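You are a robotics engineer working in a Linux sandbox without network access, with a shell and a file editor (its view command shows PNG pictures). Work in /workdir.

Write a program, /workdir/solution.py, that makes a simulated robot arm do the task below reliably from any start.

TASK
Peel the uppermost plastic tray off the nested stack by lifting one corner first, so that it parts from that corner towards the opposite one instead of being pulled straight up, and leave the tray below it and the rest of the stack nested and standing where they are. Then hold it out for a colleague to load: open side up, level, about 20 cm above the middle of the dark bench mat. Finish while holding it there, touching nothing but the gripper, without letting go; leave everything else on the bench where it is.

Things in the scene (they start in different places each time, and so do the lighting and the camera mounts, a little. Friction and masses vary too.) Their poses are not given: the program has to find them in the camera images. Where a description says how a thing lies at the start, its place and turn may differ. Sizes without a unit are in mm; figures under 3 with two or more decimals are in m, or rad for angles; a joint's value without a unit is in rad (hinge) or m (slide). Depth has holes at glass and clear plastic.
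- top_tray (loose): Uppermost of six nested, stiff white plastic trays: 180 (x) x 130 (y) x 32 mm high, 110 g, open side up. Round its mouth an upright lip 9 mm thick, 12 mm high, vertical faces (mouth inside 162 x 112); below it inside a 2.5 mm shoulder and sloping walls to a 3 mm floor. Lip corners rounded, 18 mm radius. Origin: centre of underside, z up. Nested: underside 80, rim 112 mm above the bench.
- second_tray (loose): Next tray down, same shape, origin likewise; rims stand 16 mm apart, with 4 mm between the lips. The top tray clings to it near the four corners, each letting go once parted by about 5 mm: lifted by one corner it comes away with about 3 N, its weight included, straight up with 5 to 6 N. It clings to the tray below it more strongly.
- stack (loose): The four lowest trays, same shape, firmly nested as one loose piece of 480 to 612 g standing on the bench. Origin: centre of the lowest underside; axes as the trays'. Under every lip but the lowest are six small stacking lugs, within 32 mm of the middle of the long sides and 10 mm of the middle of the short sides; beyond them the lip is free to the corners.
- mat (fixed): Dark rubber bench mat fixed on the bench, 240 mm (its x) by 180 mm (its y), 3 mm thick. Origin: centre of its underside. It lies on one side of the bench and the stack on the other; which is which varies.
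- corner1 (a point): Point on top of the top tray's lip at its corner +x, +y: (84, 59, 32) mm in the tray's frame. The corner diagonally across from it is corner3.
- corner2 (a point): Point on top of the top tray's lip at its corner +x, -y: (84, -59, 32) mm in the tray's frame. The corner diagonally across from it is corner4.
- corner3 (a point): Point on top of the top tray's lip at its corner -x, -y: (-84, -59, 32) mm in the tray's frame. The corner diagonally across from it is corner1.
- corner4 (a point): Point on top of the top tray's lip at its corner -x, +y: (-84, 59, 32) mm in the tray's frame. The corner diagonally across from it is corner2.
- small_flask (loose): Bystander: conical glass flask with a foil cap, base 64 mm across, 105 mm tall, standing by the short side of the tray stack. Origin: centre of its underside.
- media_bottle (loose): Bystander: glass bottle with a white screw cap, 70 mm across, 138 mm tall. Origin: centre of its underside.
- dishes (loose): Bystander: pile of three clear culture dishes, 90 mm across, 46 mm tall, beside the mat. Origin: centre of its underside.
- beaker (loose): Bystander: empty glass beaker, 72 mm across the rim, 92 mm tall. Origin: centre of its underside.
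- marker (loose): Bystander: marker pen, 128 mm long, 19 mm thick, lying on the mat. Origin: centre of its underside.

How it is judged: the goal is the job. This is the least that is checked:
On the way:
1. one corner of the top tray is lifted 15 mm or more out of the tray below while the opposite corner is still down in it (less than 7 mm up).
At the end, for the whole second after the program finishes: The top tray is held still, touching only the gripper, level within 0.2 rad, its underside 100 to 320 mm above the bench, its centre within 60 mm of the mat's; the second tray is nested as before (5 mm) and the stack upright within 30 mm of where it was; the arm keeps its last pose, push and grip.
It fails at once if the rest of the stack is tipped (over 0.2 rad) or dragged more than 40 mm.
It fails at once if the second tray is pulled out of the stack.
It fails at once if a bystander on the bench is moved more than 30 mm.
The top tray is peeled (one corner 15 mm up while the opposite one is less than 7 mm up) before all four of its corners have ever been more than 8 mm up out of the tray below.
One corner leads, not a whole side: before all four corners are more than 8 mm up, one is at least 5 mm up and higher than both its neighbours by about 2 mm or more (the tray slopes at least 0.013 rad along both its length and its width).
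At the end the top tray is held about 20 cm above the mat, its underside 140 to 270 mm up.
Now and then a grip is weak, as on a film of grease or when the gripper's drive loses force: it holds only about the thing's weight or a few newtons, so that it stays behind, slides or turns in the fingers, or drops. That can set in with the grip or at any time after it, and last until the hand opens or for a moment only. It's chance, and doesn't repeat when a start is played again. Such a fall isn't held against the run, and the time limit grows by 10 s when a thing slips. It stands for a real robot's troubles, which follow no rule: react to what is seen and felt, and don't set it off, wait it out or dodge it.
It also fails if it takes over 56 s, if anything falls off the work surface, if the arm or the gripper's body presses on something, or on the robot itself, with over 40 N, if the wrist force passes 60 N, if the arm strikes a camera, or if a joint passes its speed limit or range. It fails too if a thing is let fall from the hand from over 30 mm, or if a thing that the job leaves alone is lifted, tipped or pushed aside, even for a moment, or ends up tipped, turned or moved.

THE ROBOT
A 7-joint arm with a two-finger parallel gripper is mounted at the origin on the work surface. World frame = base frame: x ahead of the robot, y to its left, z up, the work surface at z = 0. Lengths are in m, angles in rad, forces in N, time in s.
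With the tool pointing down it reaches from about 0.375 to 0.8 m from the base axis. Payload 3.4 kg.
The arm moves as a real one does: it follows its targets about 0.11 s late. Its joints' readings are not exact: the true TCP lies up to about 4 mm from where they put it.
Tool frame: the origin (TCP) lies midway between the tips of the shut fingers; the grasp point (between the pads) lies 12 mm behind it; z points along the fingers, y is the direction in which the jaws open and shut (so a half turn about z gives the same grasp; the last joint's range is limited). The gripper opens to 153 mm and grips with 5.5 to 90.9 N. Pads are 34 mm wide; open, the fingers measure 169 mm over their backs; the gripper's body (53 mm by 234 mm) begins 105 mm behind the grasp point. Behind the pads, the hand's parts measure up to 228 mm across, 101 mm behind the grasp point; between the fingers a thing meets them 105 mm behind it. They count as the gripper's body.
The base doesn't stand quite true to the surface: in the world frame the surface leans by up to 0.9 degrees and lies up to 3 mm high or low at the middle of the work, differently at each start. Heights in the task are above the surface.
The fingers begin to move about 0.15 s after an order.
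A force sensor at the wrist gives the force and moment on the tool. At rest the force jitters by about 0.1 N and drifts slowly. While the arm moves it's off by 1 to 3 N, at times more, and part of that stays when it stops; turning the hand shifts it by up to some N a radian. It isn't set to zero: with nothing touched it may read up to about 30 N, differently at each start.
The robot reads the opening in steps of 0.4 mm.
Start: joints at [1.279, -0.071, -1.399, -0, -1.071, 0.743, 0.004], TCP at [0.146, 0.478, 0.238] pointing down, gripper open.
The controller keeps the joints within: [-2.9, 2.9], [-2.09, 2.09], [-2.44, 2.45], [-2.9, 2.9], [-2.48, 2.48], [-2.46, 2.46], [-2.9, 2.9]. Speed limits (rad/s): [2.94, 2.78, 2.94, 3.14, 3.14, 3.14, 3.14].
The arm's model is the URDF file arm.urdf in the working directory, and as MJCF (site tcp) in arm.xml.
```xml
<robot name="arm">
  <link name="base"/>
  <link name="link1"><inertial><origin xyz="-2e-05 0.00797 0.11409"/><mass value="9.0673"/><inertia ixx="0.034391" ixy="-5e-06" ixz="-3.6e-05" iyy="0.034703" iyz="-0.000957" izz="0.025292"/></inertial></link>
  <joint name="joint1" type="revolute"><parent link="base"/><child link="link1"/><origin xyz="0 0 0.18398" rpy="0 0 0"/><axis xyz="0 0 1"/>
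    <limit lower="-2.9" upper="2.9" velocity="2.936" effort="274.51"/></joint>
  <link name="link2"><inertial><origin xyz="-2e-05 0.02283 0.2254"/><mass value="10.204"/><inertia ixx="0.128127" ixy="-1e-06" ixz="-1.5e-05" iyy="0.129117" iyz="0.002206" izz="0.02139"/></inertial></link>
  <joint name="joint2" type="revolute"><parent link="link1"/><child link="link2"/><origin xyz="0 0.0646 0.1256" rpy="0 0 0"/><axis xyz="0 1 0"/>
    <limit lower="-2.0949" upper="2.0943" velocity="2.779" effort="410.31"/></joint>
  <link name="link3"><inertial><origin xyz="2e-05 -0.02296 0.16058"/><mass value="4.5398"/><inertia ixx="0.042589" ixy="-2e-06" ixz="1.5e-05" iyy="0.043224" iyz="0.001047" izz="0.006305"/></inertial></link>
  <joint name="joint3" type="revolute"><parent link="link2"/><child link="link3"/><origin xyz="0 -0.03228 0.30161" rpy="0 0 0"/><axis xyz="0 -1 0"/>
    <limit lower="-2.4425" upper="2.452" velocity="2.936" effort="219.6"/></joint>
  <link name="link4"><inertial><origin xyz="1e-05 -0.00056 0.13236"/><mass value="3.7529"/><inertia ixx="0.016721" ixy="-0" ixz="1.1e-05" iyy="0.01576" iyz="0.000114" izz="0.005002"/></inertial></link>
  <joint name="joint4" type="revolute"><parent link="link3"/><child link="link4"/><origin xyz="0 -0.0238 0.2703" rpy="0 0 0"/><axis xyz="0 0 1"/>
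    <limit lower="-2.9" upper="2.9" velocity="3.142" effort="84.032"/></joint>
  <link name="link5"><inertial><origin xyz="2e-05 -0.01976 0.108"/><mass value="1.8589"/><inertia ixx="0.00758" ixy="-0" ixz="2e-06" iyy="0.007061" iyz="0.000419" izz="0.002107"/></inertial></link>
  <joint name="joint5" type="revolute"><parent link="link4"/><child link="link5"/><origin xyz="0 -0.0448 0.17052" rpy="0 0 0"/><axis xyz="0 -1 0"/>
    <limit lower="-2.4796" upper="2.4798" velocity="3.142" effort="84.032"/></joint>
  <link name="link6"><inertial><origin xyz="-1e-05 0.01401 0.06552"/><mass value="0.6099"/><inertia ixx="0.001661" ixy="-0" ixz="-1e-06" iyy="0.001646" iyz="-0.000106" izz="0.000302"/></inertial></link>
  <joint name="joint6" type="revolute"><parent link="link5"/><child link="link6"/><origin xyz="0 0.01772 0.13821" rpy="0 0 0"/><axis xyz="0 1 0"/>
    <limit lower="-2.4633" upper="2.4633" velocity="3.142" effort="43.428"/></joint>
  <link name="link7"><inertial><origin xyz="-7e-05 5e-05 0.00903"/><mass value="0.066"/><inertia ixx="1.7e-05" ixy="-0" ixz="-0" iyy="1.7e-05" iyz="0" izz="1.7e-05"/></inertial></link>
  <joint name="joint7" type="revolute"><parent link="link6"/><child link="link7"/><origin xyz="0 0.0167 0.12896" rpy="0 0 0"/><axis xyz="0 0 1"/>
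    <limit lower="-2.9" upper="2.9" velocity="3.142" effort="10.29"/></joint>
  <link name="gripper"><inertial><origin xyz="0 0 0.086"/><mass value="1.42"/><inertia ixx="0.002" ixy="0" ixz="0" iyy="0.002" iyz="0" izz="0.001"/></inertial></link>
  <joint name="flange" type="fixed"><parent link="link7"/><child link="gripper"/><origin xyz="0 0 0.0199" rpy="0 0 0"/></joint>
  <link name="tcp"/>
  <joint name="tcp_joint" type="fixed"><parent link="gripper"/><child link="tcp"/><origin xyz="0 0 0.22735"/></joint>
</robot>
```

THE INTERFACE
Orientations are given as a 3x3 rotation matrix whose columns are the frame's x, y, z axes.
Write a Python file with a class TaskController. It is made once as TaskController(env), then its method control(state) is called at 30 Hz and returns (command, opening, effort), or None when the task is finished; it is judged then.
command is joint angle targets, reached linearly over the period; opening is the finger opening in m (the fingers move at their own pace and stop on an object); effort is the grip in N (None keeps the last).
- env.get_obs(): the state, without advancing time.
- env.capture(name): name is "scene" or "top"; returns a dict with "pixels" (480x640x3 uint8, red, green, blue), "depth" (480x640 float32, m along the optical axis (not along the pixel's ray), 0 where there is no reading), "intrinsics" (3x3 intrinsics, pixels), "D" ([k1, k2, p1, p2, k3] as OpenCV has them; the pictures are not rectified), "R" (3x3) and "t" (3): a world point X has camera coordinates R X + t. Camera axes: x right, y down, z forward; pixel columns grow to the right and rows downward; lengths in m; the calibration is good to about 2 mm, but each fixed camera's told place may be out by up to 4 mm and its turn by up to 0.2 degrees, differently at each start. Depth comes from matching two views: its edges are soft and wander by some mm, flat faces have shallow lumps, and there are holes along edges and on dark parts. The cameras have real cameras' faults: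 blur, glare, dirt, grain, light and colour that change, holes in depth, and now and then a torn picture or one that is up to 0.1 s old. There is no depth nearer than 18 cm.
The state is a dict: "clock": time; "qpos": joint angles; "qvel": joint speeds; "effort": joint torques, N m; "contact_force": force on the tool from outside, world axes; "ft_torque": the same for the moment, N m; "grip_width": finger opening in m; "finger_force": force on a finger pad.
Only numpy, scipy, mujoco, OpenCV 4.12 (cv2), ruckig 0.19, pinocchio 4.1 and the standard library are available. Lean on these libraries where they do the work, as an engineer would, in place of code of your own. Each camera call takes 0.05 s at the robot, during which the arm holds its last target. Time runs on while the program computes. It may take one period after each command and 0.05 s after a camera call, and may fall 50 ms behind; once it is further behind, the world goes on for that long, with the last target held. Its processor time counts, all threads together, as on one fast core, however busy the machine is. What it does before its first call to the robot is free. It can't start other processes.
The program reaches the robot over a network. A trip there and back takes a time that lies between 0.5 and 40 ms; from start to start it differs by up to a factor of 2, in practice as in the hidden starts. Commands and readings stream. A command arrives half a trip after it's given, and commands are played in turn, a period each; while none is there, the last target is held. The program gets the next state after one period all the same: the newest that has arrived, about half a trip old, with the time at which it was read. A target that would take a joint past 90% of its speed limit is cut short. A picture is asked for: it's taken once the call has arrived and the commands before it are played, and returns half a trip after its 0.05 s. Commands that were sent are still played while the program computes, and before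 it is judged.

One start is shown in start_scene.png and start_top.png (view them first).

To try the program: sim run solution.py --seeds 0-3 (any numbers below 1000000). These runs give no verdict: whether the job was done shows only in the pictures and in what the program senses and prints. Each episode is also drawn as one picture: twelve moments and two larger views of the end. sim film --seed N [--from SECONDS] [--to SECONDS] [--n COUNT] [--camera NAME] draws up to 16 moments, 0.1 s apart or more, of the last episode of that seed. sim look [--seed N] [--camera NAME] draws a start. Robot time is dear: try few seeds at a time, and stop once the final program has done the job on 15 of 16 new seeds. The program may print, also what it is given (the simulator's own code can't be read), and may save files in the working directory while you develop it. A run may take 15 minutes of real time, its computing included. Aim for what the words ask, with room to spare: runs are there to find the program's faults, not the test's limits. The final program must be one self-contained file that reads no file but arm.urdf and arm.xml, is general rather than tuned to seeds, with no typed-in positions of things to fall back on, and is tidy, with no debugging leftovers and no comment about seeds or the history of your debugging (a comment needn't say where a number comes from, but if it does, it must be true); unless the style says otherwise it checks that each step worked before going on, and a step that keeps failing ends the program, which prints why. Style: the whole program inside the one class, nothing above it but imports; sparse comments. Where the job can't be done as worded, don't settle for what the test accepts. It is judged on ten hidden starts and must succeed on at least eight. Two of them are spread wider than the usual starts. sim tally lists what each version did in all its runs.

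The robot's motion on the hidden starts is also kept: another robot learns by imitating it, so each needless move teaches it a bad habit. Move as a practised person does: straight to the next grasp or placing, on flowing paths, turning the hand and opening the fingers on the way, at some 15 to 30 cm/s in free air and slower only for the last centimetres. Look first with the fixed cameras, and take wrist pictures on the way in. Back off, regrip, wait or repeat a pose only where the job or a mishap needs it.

View /workdir/start_scene.png

View /workdir/start_top.png

```bash
cd /workdir; ls -la; cat arm.xml; sim --help; sim run --help; nproc
```

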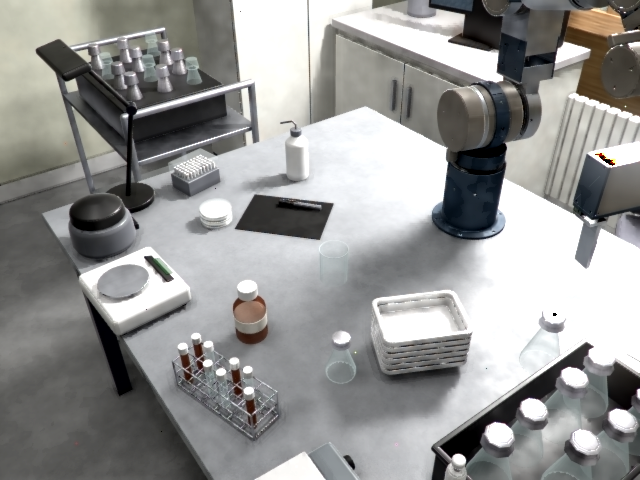

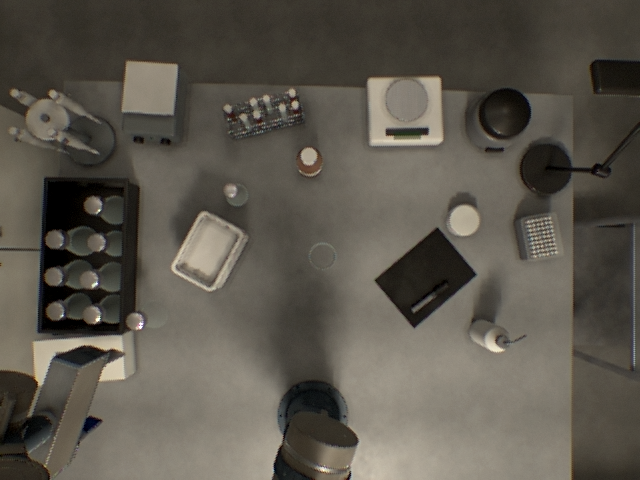

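```text
total 776
drwxr-xr-x  3 agent agent   4096 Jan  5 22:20 .
drwxr-xr-x 23 root  root    4096 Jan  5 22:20 ..
-rw-r--r--  1 agent agent   3488 Jan  1  1970 arm.urdf
-rw-r--r--  1 agent agent   2423 Jan  1  1970 arm.xml
drwxr-xr-x  2 agent agent   4096 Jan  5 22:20 pics
-rw-r--r--  1 agent agent 362961 Jan  1  1970 start_scene.png
-rw-r--r--  1 agent agent 409438 Jan  1  1970 start_top.png
<mujoco model="arm">
  <compiler angle="radian" eulerseq="XYZ"/>
  <worldbody>
    <body name="link1" pos="0 0 0.18398" euler="0 0 0">
      <joint name="joint1" axis="0 0 1" range="-2.9 2.9" armature="11.5"/>
      <inertial pos="-2e-05 0.00797 0.11409" mass="9.0673" fullinertia="0.034391 0.034703 0.025292 -5e-06 -3.6e-05 -0.000957"/>
      <body name="link2" pos="0 0.0646 0.1256" euler="0 0 0">
        <joint name="joint2" axis="0 1 0" range="-2.0949 2.0943" armature="19.7"/>
        <inertial pos="-2e-05 0.02283 0.2254" mass="10.204" fullinertia="0.128127 0.129117 0.02139 -1e-06 -1.5e-05 0.002206"/>
        <body name="link3" pos="0 -0.03228 0.30161" euler="0 0 0">
          <joint name="joint3" axis="0 -1 0" range="-2.4425 2.452" armature="10.8"/>
          <inertial pos="2e-05 -0.02296 0.16058" mass="4.5398" fullinertia="0.042589 0.043224 0.006305 -2e-06 1.5e-05 0.001047"/>
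          <body name="link4" pos="0 -0.0238 0.2703" euler="0 0 0">
            <joint name="joint4" axis="0 0 1" range="-2.9 2.9" armature="1.33"/>
            <inertial pos="1e-05 -0.00056 0.13236" mass="3.7529" fullinertia="0.016721 0.01576 0.005002 -0 1.1e-05 0.000114"/>
            <body name="link5" pos="0 -0.0448 0.17052" euler="0 0 0">
              <joint name="joint5" axis="0 -1 0" range="-2.4796 2.4798" armature="0.683"/>
              <inertial pos="2e-05 -0.01976 0.108" mass="1.8589" fullinertia="0.00758 0.007061 0.002107 -0 2e-06 0.000419"/>
              <body name="link6" pos="0 0.01772 0.13821" euler="0 0 0">
                <joint name="joint6" axis="0 1 0" range="-2.4633 2.4633" armature="0.244"/>
                <inertial pos="-1e-05 0.01401 0.06552" mass="0.6099" fullinertia="0.001661 0.001646 0.000302 -0 -1e-06 -0.000106"/>
                <body name="link7" pos="0 0.0167 0.12896" euler="0 0 0">
                  <joint name="joint7" axis="0 0 1" range="-2.9 2.9" armature="0.0309"/>
                  <inertial pos="-7e-05 5e-05 0.00903" mass="0.066" fullinertia="1.7e-05 1.7e-05 1.7e-05 -0 -0 0"/>
                  <body name="gripper" pos="0 0 0.0199" euler="0 0 0">
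                    <inertial pos="0 0 0.086" mass="1.42" diaginertia="0.002 0.002 0.001"/>
                    <site name="tcp" pos="0 0 0.22735"/>
                  </body>
                </body>
              </body>
            </body>
          </body>
        </body>
      </body>
    </body>
  </worldbody>
</mujoco>usage: sim [-h] {run,look,film,tally} ...

positional arguments:
  {run,look,film,tally}

options:
  -h, --help            show this help message and exit
usage: sim run [-h] [--seeds SEEDS] [--film] program

positional arguments:
  program

options:
  -h, --help     show this help message and exit
  --seeds SEEDS
  --film
4
```

```bash
cd /workdir; mkdir -p data; cat > grab.py <<'E'
import numpy as np, pickle, os, time
class TaskController:
    def __init__(s, env):
        s.env=env
    def control(s, st):
        d={'st':st}
        for n in ('top','scene'):
            d[n]=[s.env.capture(n) for i in range(3)]
        k='%d'%(time.time()*1000)
        pickle.dump(d,open('/workdir/data/g%s.pkl'%k,'wb'))
        print(k, st)
        return None
E
sim run grab.py --seeds 0-7; ls data pics; sim look --help; sim tally
```

```text
seed 0: ran (1.72 s)
  peaks (forces smoothed over 0.04 s; joint_speed as a share of its limit): {'wrist_N': 0.02, 'joint_speed': 0.0}
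  printed:
    1799187808924 {'clock': 0.0, 'qpos': array([ 1.27868016e+00, -7.04897154e-02, -1.39948691e+00,  8.81234882e-05,
           -1.07123654e+00,  7.42724986e-01,  3.73853082e-03]), 'qvel': array([-0.00225716, -0.0009393 , -0.00143376,  0.0001696 ,  0.00012861,
            0.00294206,  0.00040746]), 'effort': array([-7.43793327e-02, -3.74660008e+01,  4.12626449e+01, -1.79777074e+00,
            3.16349629e+00,  6.60639969e-02,  3.54332324e-02]), 'contact_force': array([  6.61748181,  12.81708025, -21.47487807]), 'ft_torque': array([ 0.55091098, -0.0560101 ,  0.13386276]), 'finger_force': 0.0, 'grip_width': 0.15288}
seed 1: ran (1.72 s)
  peaks (forces smoothed over 0.04 s; joint_speed as a share of its limit): {'wrist_N': 0.02, 'joint_speed': 0.0}
  printed:
    1799187808841 {'clock': 0.0, 'qpos': array([ 1.27871064e+00, -7.04718786e-02, -1.39861255e+00,  6.97277650e-05,
           -1.07123364e+00,  7.42799456e-01,  3.68971770e-03]), 'qvel': array([-1.71643377e-03,  1.62682224e-05,  2.44424939e-03,  1.95057954e-03,
            1.39356080e-03,  1.42472739e-03,  1.16788717e-03]), 'effort': array([-5.12628910e-01, -3.66849451e+01,  4.32673128e+01, -1.43895568e+00,
            3.29381629e+00,  3.21532202e-02,  3.49211960e-02]), 'contact_force': array([  1.93582784, -12.14882418,  -5.5356971 ]), 'ft_torque': array([ 0.02041369, -0.07126204,  0.14227383]), 'finger_force': 0.0, 'grip_width': 0.15288}
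seed 2: ran (1.7 s)
  peaks (forces smoothed over 0.04 s; joint_speed as a share of its limit): {'wrist_N': 0.03, 'joint_speed': 0.0}
  printed:
    1799187808979 {'clock': 0.0, 'qpos': array([ 1.27873642e+00, -7.04635844e-02, -1.39859666e+00,  8.45311997e-05,
           -1.07125891e+00,  7.42808081e-01,  3.70598212e-03]), 'qvel': array([ 0.0014716 ,  0.00072451,  0.00084573, -0.00121197,  0.00176064,
            0.00074066,  0.00053111]), 'effort': array([ 3.01141022e-02, -3.76397564e+01,  4.32424003e+01, -1.77483660e+00,
            3.16383803e+00,  7.62366488e-02, -6.15045049e-03]), 'contact_force': array([ -0.49389335,  -4.68707015, -18.41051178]), 'ft_torque': array([-0.07006307, -0.25793596,  0.06585124]), 'finger_force': 0.0, 'grip_width': 0.15288}
seed 3: ran (1.72 s)
  peaks (forces smoothed over 0.04 s; joint_speed as a share of its limit): {'wrist_N': 0.03, 'joint_speed': 0.0}
  printed:
    1799187808440 {'clock': 0.0, 'qpos': array([ 1.27870629e+00, -7.04691557e-02, -1.39862130e+00,  7.42669951e-05,
           -1.07119910e+00,  7.42777227e-01,  3.71397513e-03]), 'qvel': array([ 2.61565034e-04,  1.20613815e-03,  3.22436378e-05, -1.15463944e-03,
            3.33014474e-05, -8.33454698e-04,  6.94062699e-05]), 'effort': array([ 5.47468375e-01, -3.74830949e+01,  4.32554740e+01, -1.32549166e+00,
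            3.17837774e+00,  8.97168198e-02,  4.29475415e-02]), 'contact_force': array([ 6.02842899, -0.05860372,  0.49585857]), 'ft_torque': array([-0.00736878, -0.07897676,  0.0376946 ]), 'finger_force': 0.0, 'grip_width': 0.15288}
seed 4: ran (1.72 s)
  peaks (forces smoothed over 0.04 s; joint_speed as a share of its limit): {'wrist_N': 0.02, 'joint_speed': 0.0}
  printed:
    1799187815425 {'clock': 0.0, 'qpos': array([ 1.27871456e+00, -7.04728363e-02, -1.39951143e+00,  1.05809232e-04,
           -1.07122559e+00,  7.42784485e-01,  3.66054063e-03]), 'qvel': array([-6.02254934e-04, -9.45616629e-04, -9.06877993e-04,  4.87171926e-04,
            5.56876266e-04, -4.22583116e-04,  4.10531543e-05]), 'effort': array([-3.63376846e-01, -3.67028241e+01,  4.12017872e+01, -1.84189649e+00,
            3.24675213e+00,  6.89223135e-02, -1.55280704e-02]), 'contact_force': array([-14.96443055,  -1.22033434,  -4.54448433]), 'ft_torque': array([-0.07423456,  0.43014926,  0.17861353]), 'finger_force': 0.0, 'grip_width': 0.15288}
seed 5: ran (1.69 s)
  peaks (forces smoothed over 0.04 s; joint_speed as a share of its limit): {'wrist_N': 0.04, 'joint_speed': 0.0}
  printed:
    1799187815684 {'clock': 0.0, 'qpos': array([ 1.27871614e+00, -7.04900033e-02, -1.39951888e+00,  4.67343846e-05,
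           -1.07122035e+00,  7.42741525e-01,  3.65327154e-03]), 'qvel': array([-0.00097061, -0.00194014,  0.00061149, -0.00027364,  0.00111553,
           -0.00257141, -0.00116871]), 'effort': array([ -0.05529037, -37.76585505,  41.27184932,  -1.48180089,
             3.11883063,   0.07600044,   0.05117985]), 'contact_force': array([  2.97384966, -15.0903243 ,  -2.93583781]), 'ft_torque': array([-0.96657502, -0.06753172, -0.61280089]), 'finger_force': 0.0, 'grip_width': 0.15288}
seed 6: ran (1.67 s)
  peaks (forces smoothed over 0.04 s; joint_speed as a share of its limit): {'wrist_N': 0.03, 'joint_speed': 0.0}
  printed:
    1799187815629 {'clock': 0.0, 'qpos': array([ 1.27868327e+00, -7.04990782e-02, -1.39861097e+00,  7.77679263e-05,
           -1.07126846e+00,  7.42811433e-01,  3.69560709e-03]), 'qvel': array([ 1.95331375e-04, -9.47794077e-04, -2.04941930e-04,  4.34407071e-04,
            2.92785127e-04, -4.10684331e-04,  9.97551025e-05]), 'effort': array([-4.13265553e-01, -3.69181069e+01,  4.32588563e+01, -1.87849441e+00,
            3.20120556e+00,  5.20862614e-02,  7.97653546e-03]), 'contact_force': array([-6.73107758, 17.02514005,  1.90333281]), 'ft_torque': array([ 0.56403148,  0.2398632 , -0.14991925]), 'finger_force': 0.0, 'grip_width': 0.15288}
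seed 7: ran (1.67 s)
  peaks (forces smoothed over 0.04 s; joint_speed as a share of its limit): {'wrist_N': 0.04, 'joint_speed': 0.0}
  printed:
    1799187816387 {'clock': 0.0, 'qpos': array([ 1.27868320e+00, -7.04613260e-02, -1.39861622e+00,  3.32315379e-05,
           -1.07122638e+00,  7.42749330e-01,  3.69439622e-03]), 'qvel': array([ 4.64442429e-05,  1.82266719e-04,  2.00491046e-03, -1.26332058e-03,
            7.54925182e-04,  1.14229193e-03, -8.14030436e-04]), 'effort': array([ 2.74962553e-01, -3.78440692e+01,  4.32235306e+01, -1.32799457e+00,
            3.12152376e+00,  4.34296430e-02,  3.83212938e-02]), 'contact_force': array([  3.57192991, -11.96285513,   1.33635397]), 'ft_torque': array([-0.29704522, -0.08466456, -0.00774078]), 'finger_force': 0.0, 'grip_width': 0.15288}
8 run
data:
g1799187808440.pkl
g1799187808841.pkl
g1799187808924.pkl
g1799187808979.pkl
g1799187815425.pkl
g1799187815629.pkl
g1799187815684.pkl
g1799187816387.pkl

pics:
usage: sim look [-h] [--seed SEED] [--camera CAMERA]

options:
  -h, --help       show this help message and exit
  --seed SEED
  --camera CAMERA
version 1, grab.py: 8 runs, on seeds 0-7; peak wrist force 0 N, highest fall 0 mm, largest shift of a thing to be left alone 0 mm
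The program as it stands hasn't run.
```

```bash
cd /workdir/data; i=0; for k in 808924 808841 808979 808440 815425 815684 815629 816387; do mv g1799187$k.pkl s$i.pkl; i=$((i+1)); done; cd ..
cat > v.py <<'E'
import pickle,numpy as np,cv2
np.set_printoptions(precision=4,suppress=True)
D=[pickle.load(open(f'data/s{i}.pkl','rb')) for i in range(8)]
for n in('top','scene'):
    for d in D[:3]:
        c=d[n][0]; print(n,c['intrinsics'].ravel(),c['D'],-c['R'].T@c['t'],c['R'].ravel())
    ims=[d[n][0]['pixels'][...,::-1] for d in D]
    cv2.imwrite(f'pics/{n}.png',np.vstack([np.hstack(ims[i:i+3]+([ims[0]*0] if i==6 else [])) for i in (0,3,6)]))
E
python v.py
```

View /workdir/pics/top.png

View /workdir/pics/scene.png

```text
top [432.1133   0.     324.1533   0.     431.5667 239.7867   0.       0.
   1.    ] [-0.0562  0.0644  0.0006  0.0008 -0.0208] [ 0.4387 -0.0386  1.2314] [-0.0059 -1.     -0.006  -0.9976  0.0063 -0.0685  0.0685  0.0056 -0.9976]
top [432.1133   0.     324.1533   0.     431.5667 239.7867   0.       0.
   1.    ] [-0.0562  0.0644  0.0006  0.0008 -0.0208] [ 0.4389 -0.0175  1.2523] [-0.0202 -0.9998  0.0001 -0.9976  0.0202 -0.0661  0.0661 -0.0015 -0.9978]
top [432.1133   0.     324.1533   0.     431.5667 239.7867   0.       0.
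   1.    ] [-0.0562  0.0644  0.0006  0.0008 -0.0208] [ 0.4297 -0.0136  1.2539] [ 0.0149 -0.9998  0.0159 -0.997  -0.016  -0.0756  0.0758 -0.0147 -0.997 ]
scene [605.5   0.  315.6   0.  605.5 248.2   0.    0.    1. ] [0.0188 0.     0.     0.     0.    ] [1.1092 0.8747 0.9731] [-0.8317  0.5551  0.012   0.3455  0.5344 -0.7714 -0.4346 -0.6374 -0.6362]
scene [605.5   0.  315.6   0.  605.5 248.2   0.    0.    1. ] [0.0188 0.     0.     0.     0.    ] [1.1223 0.8615 0.9182] [-0.8218  0.5695  0.0156  0.343   0.5164 -0.7846 -0.4549 -0.6395 -0.6198]
scene [605.5   0.  315.6   0.  605.5 248.2   0.    0.    1. ] [0.0188 0.     0.     0.     0.    ] [1.1264 0.8774 0.9612] [-0.8233  0.5674 -0.0174  0.3683  0.5107 -0.7769 -0.4319 -0.646  -0.6294]
```

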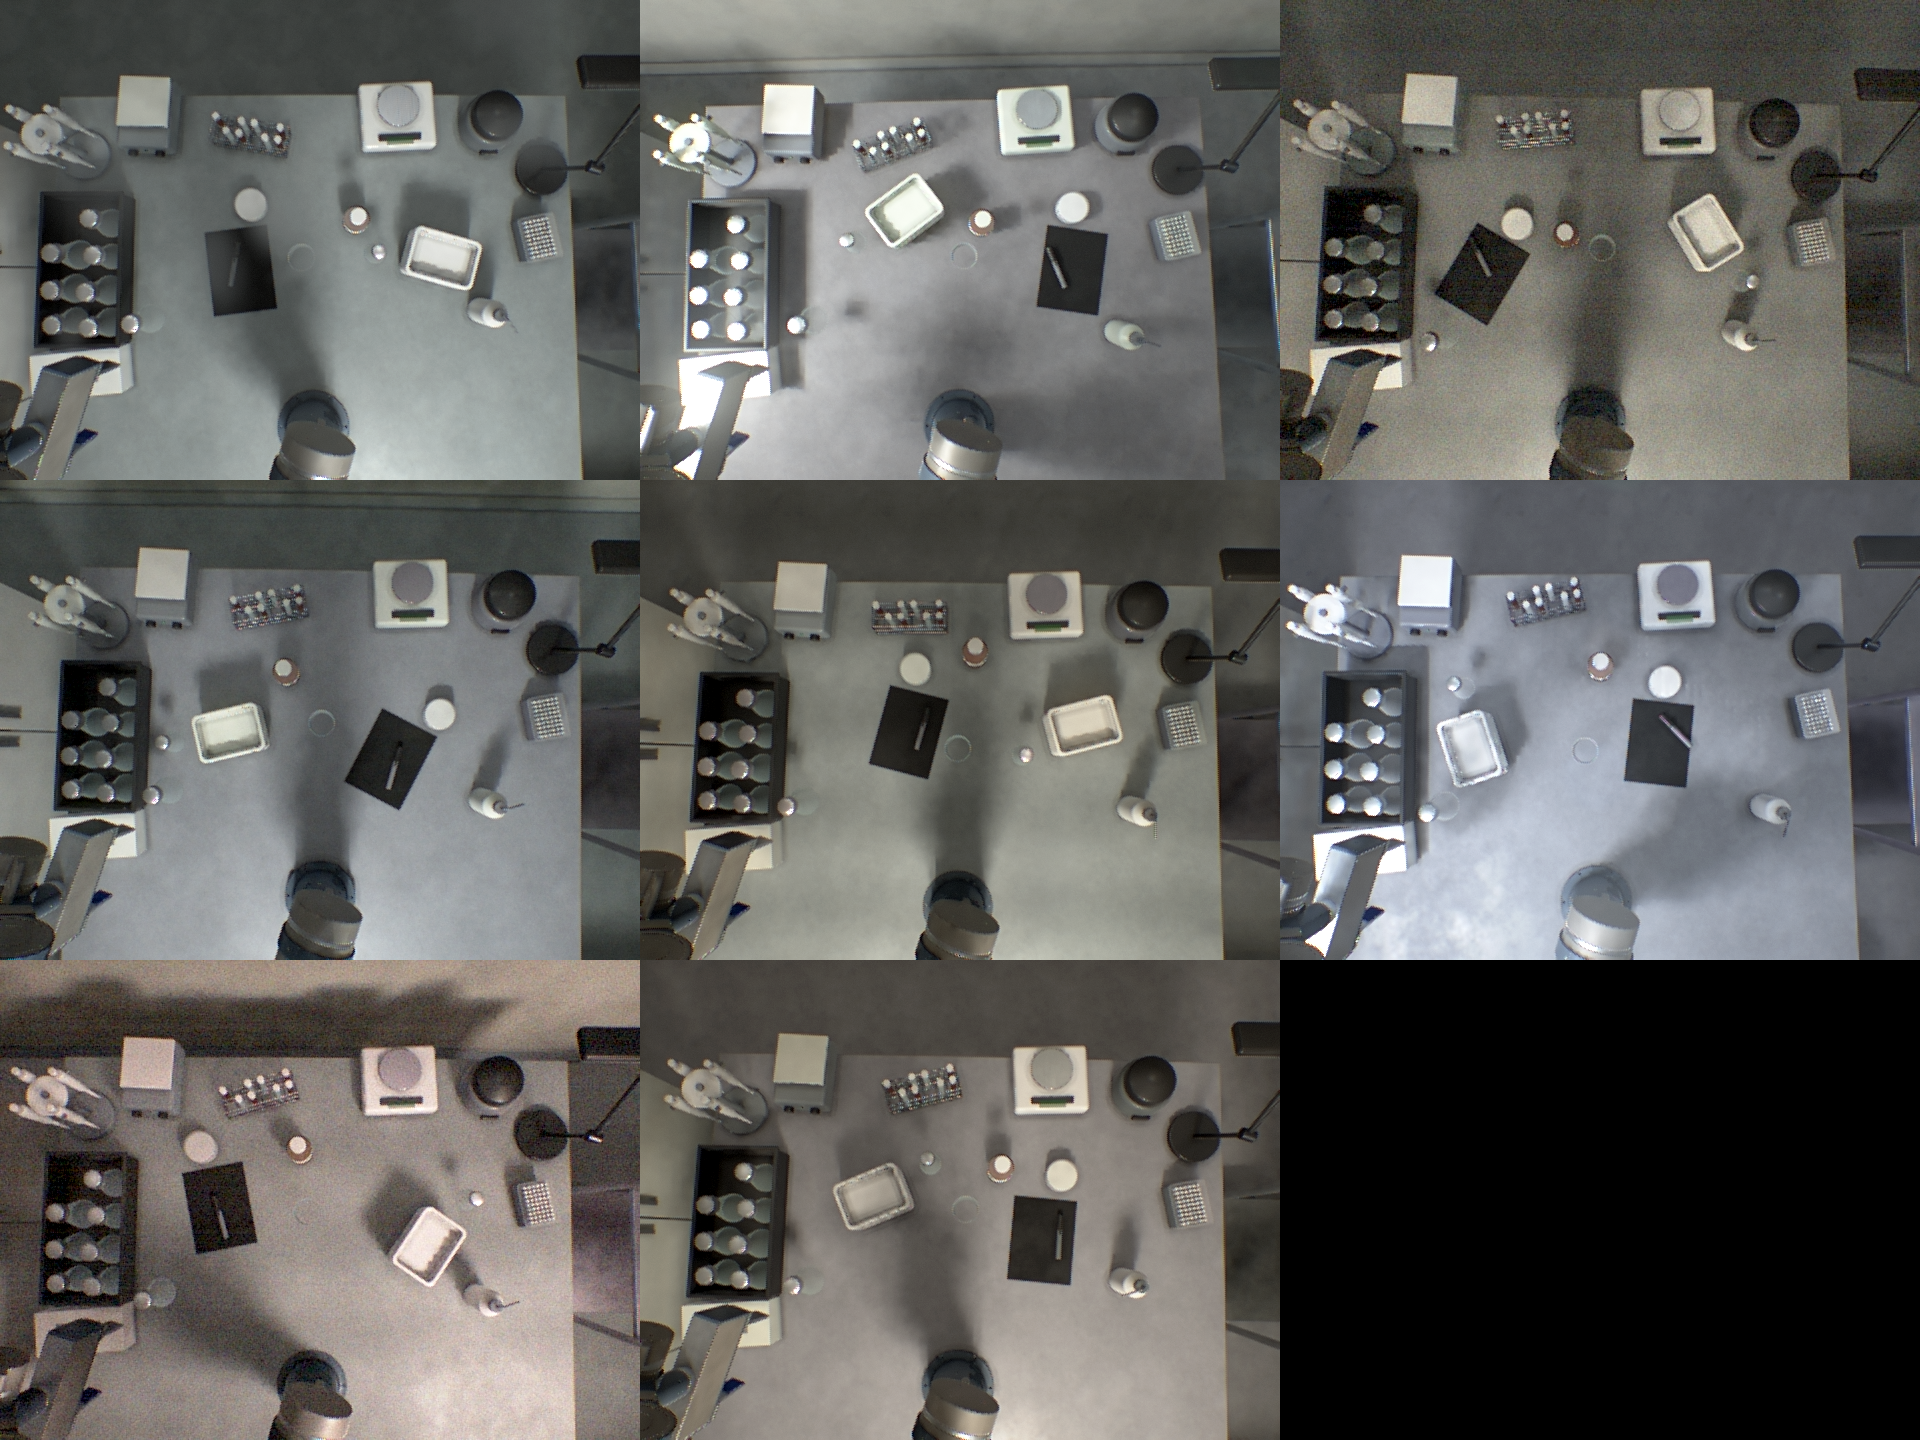

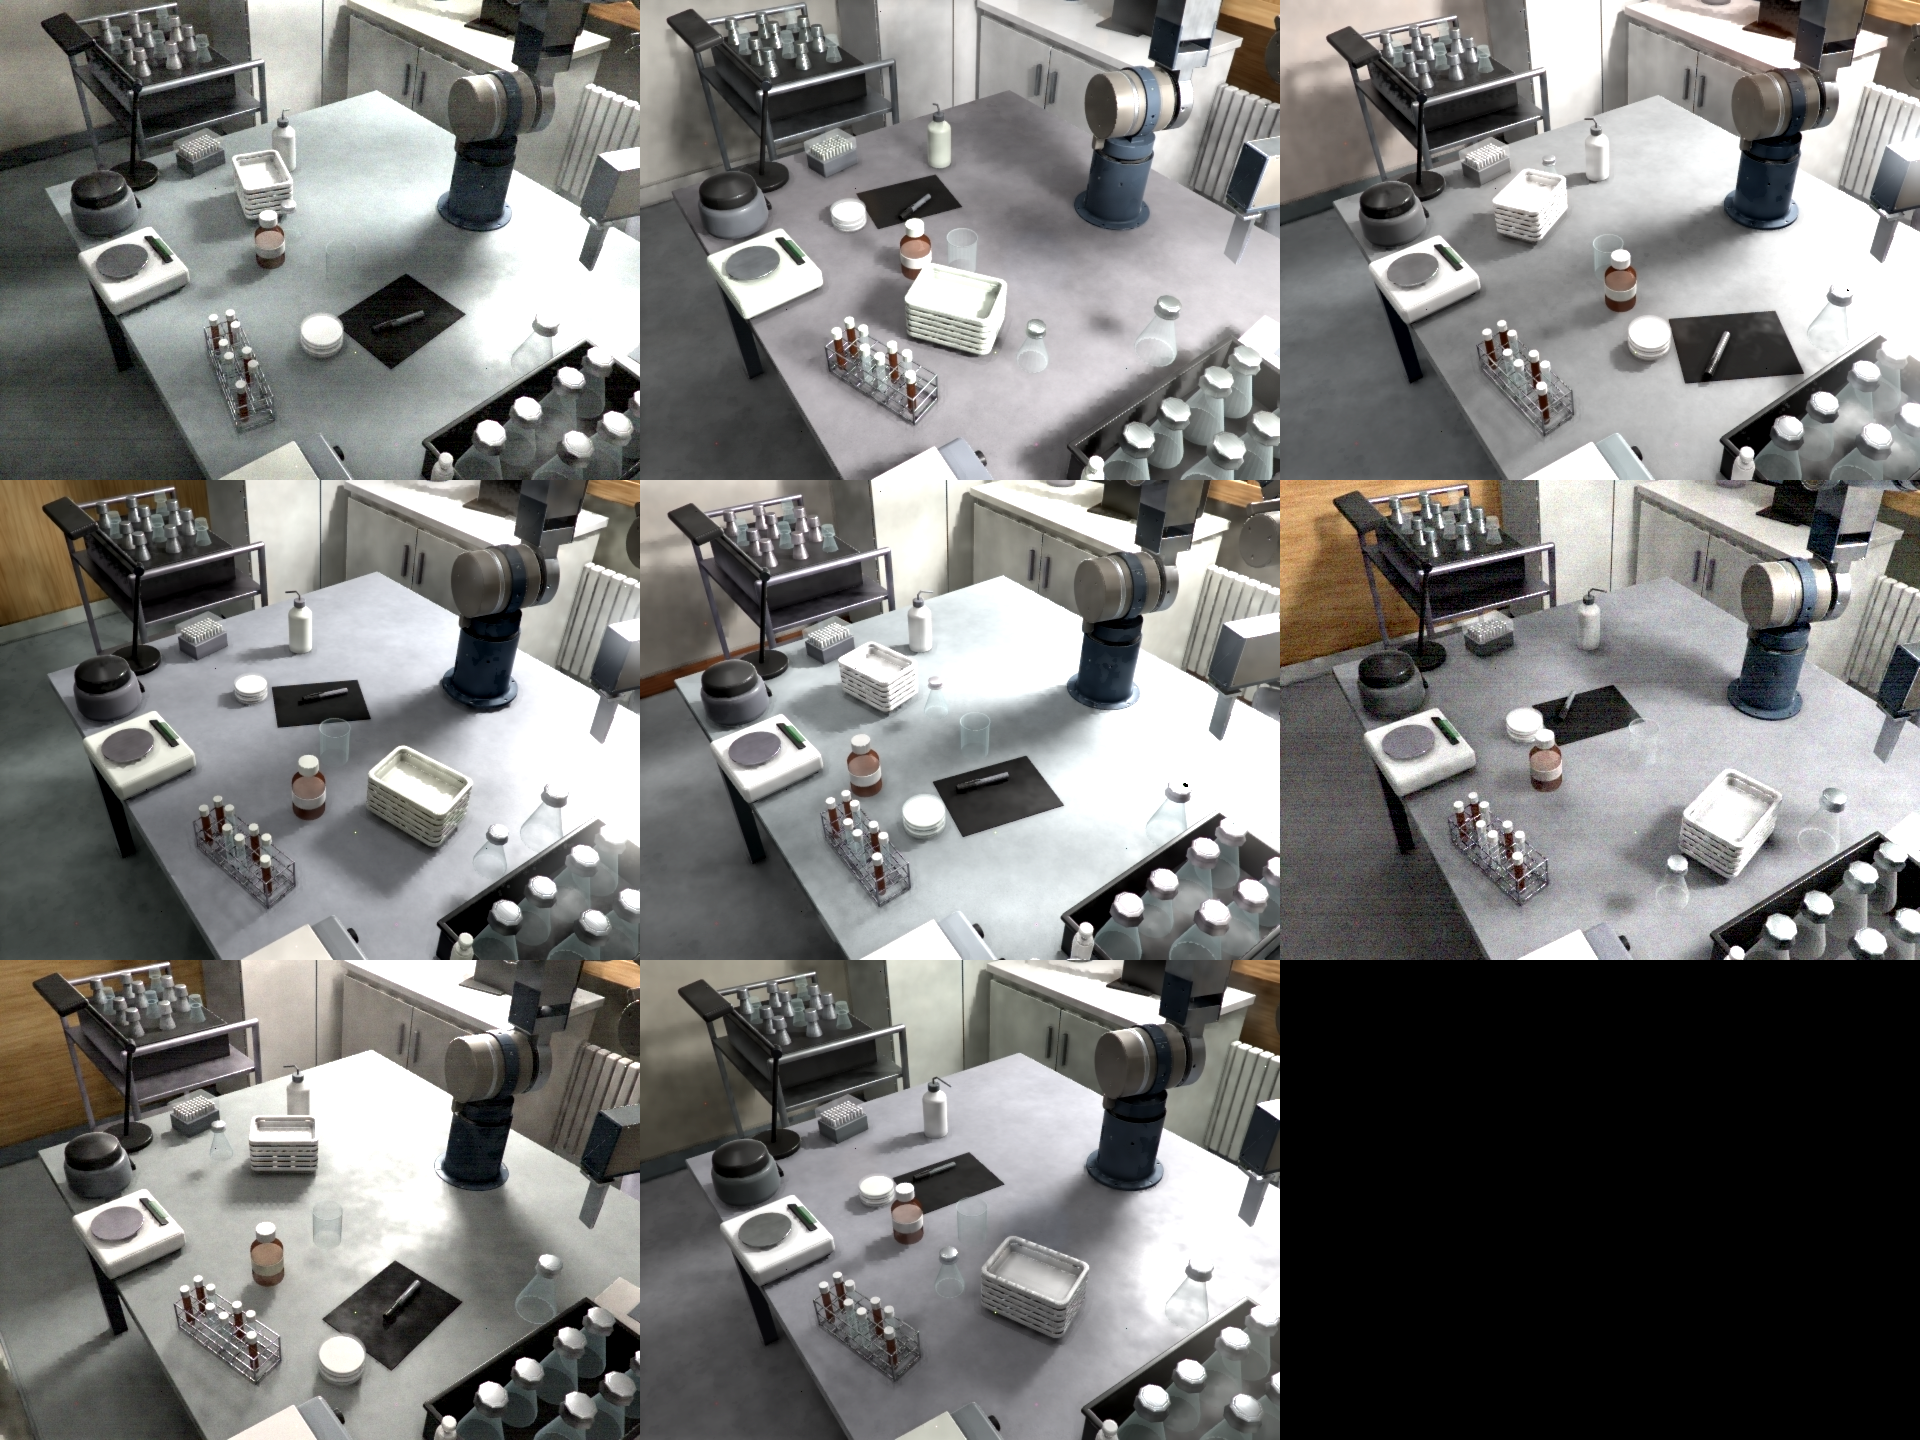

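```bash
cd /workdir; cat > lib.py <<'E'
import pickle,numpy as np,cv2
np.set_printoptions(precision=4,suppress=True,linewidth=160)
def cloud(c,depth=None):
    u,v=np.meshgrid(np.arange(640.),np.arange(480.))
    n=cv2.undistortPoints(np.stack([u,v],-1).reshape(-1,1,2),c['intrinsics'],np.array(c['D'])).reshape(480,640,2)
    z=c['depth'] if depth is None else depth
    X=np.dstack([n*z[...,None],z]); P=(X-c['t'])@c['R']; P[z<=0]=np.nan
    return P
def proj(c,P):
    return cv2.projectPoints(np.array(P,float).reshape(-1,3),cv2.Rodrigues(c['R'])[0],c['t'],c['intrinsics'],np.array(c['D']))[0].reshape(-1,2)
E
cat > v.py <<'E'
from lib import *
D=[pickle.load(open(f'data/s{i}.pkl','rb')) for i in range(8)]
rows=[]
def col(z,a,b):
    im=cv2.applyColorMap(np.uint8(np.clip((np.nan_to_num(z)-a)/(b-a),0,1)*255),cv2.COLORMAP_TURBO); im[np.isnan(z)]=0; return im
for i,px in ((0,(441,257)),(1,(265,210)),(2,(427,232)),(5,(192,268))):
    d=D[i]; ctr=cloud(d['top'][0])[px[1],px[0]]; print(ctr); r=[]
    for n in('top','scene'):
        c=d[n][0];P=cloud(c); u,v=proj(c,ctr)[0].astype(int); s=np.s_[v-65:v+65,u-65:u+65]
        r+=[cv2.resize(x[s],None,fx=3,fy=3,interpolation=cv2.INTER_NEAREST) for x in(c['pixels'][...,::-1],col(P[...,2],0.06,.125))]
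    P=cloud(d['top'][1]);u,v=proj(d['top'][1],ctr)[0].astype(int); s=np.s_[v-65:v+65,u-65:u+65]
    r+=[cv2.resize(col(P[...,2],0.06,.125)[s],None,fx=3,fy=3,interpolation=cv2.INTER_NEAREST)]
    rows.append(np.hstack(r))
cv2.imwrite('pics/a.png',np.vstack(rows))
cv2.imwrite('pics/b.png',np.vstack([np.hstack([col(cloud(D[i][n][0])[...,2],*r) for n,r in (('top',(-.015,.015)),('scene',(-.015,.015)),('top',(0,.3)))]) for i in (0,1,5)]))
E
python v.py
```

View /workdir/pics/a.png

View /workdir/pics/b.png

```text
[ 0.4697 -0.3425  0.0839]
[0.6006 0.14   0.0876]
[ 0.5439 -0.31    0.0919]
[0.435  0.327  0.0853]
```

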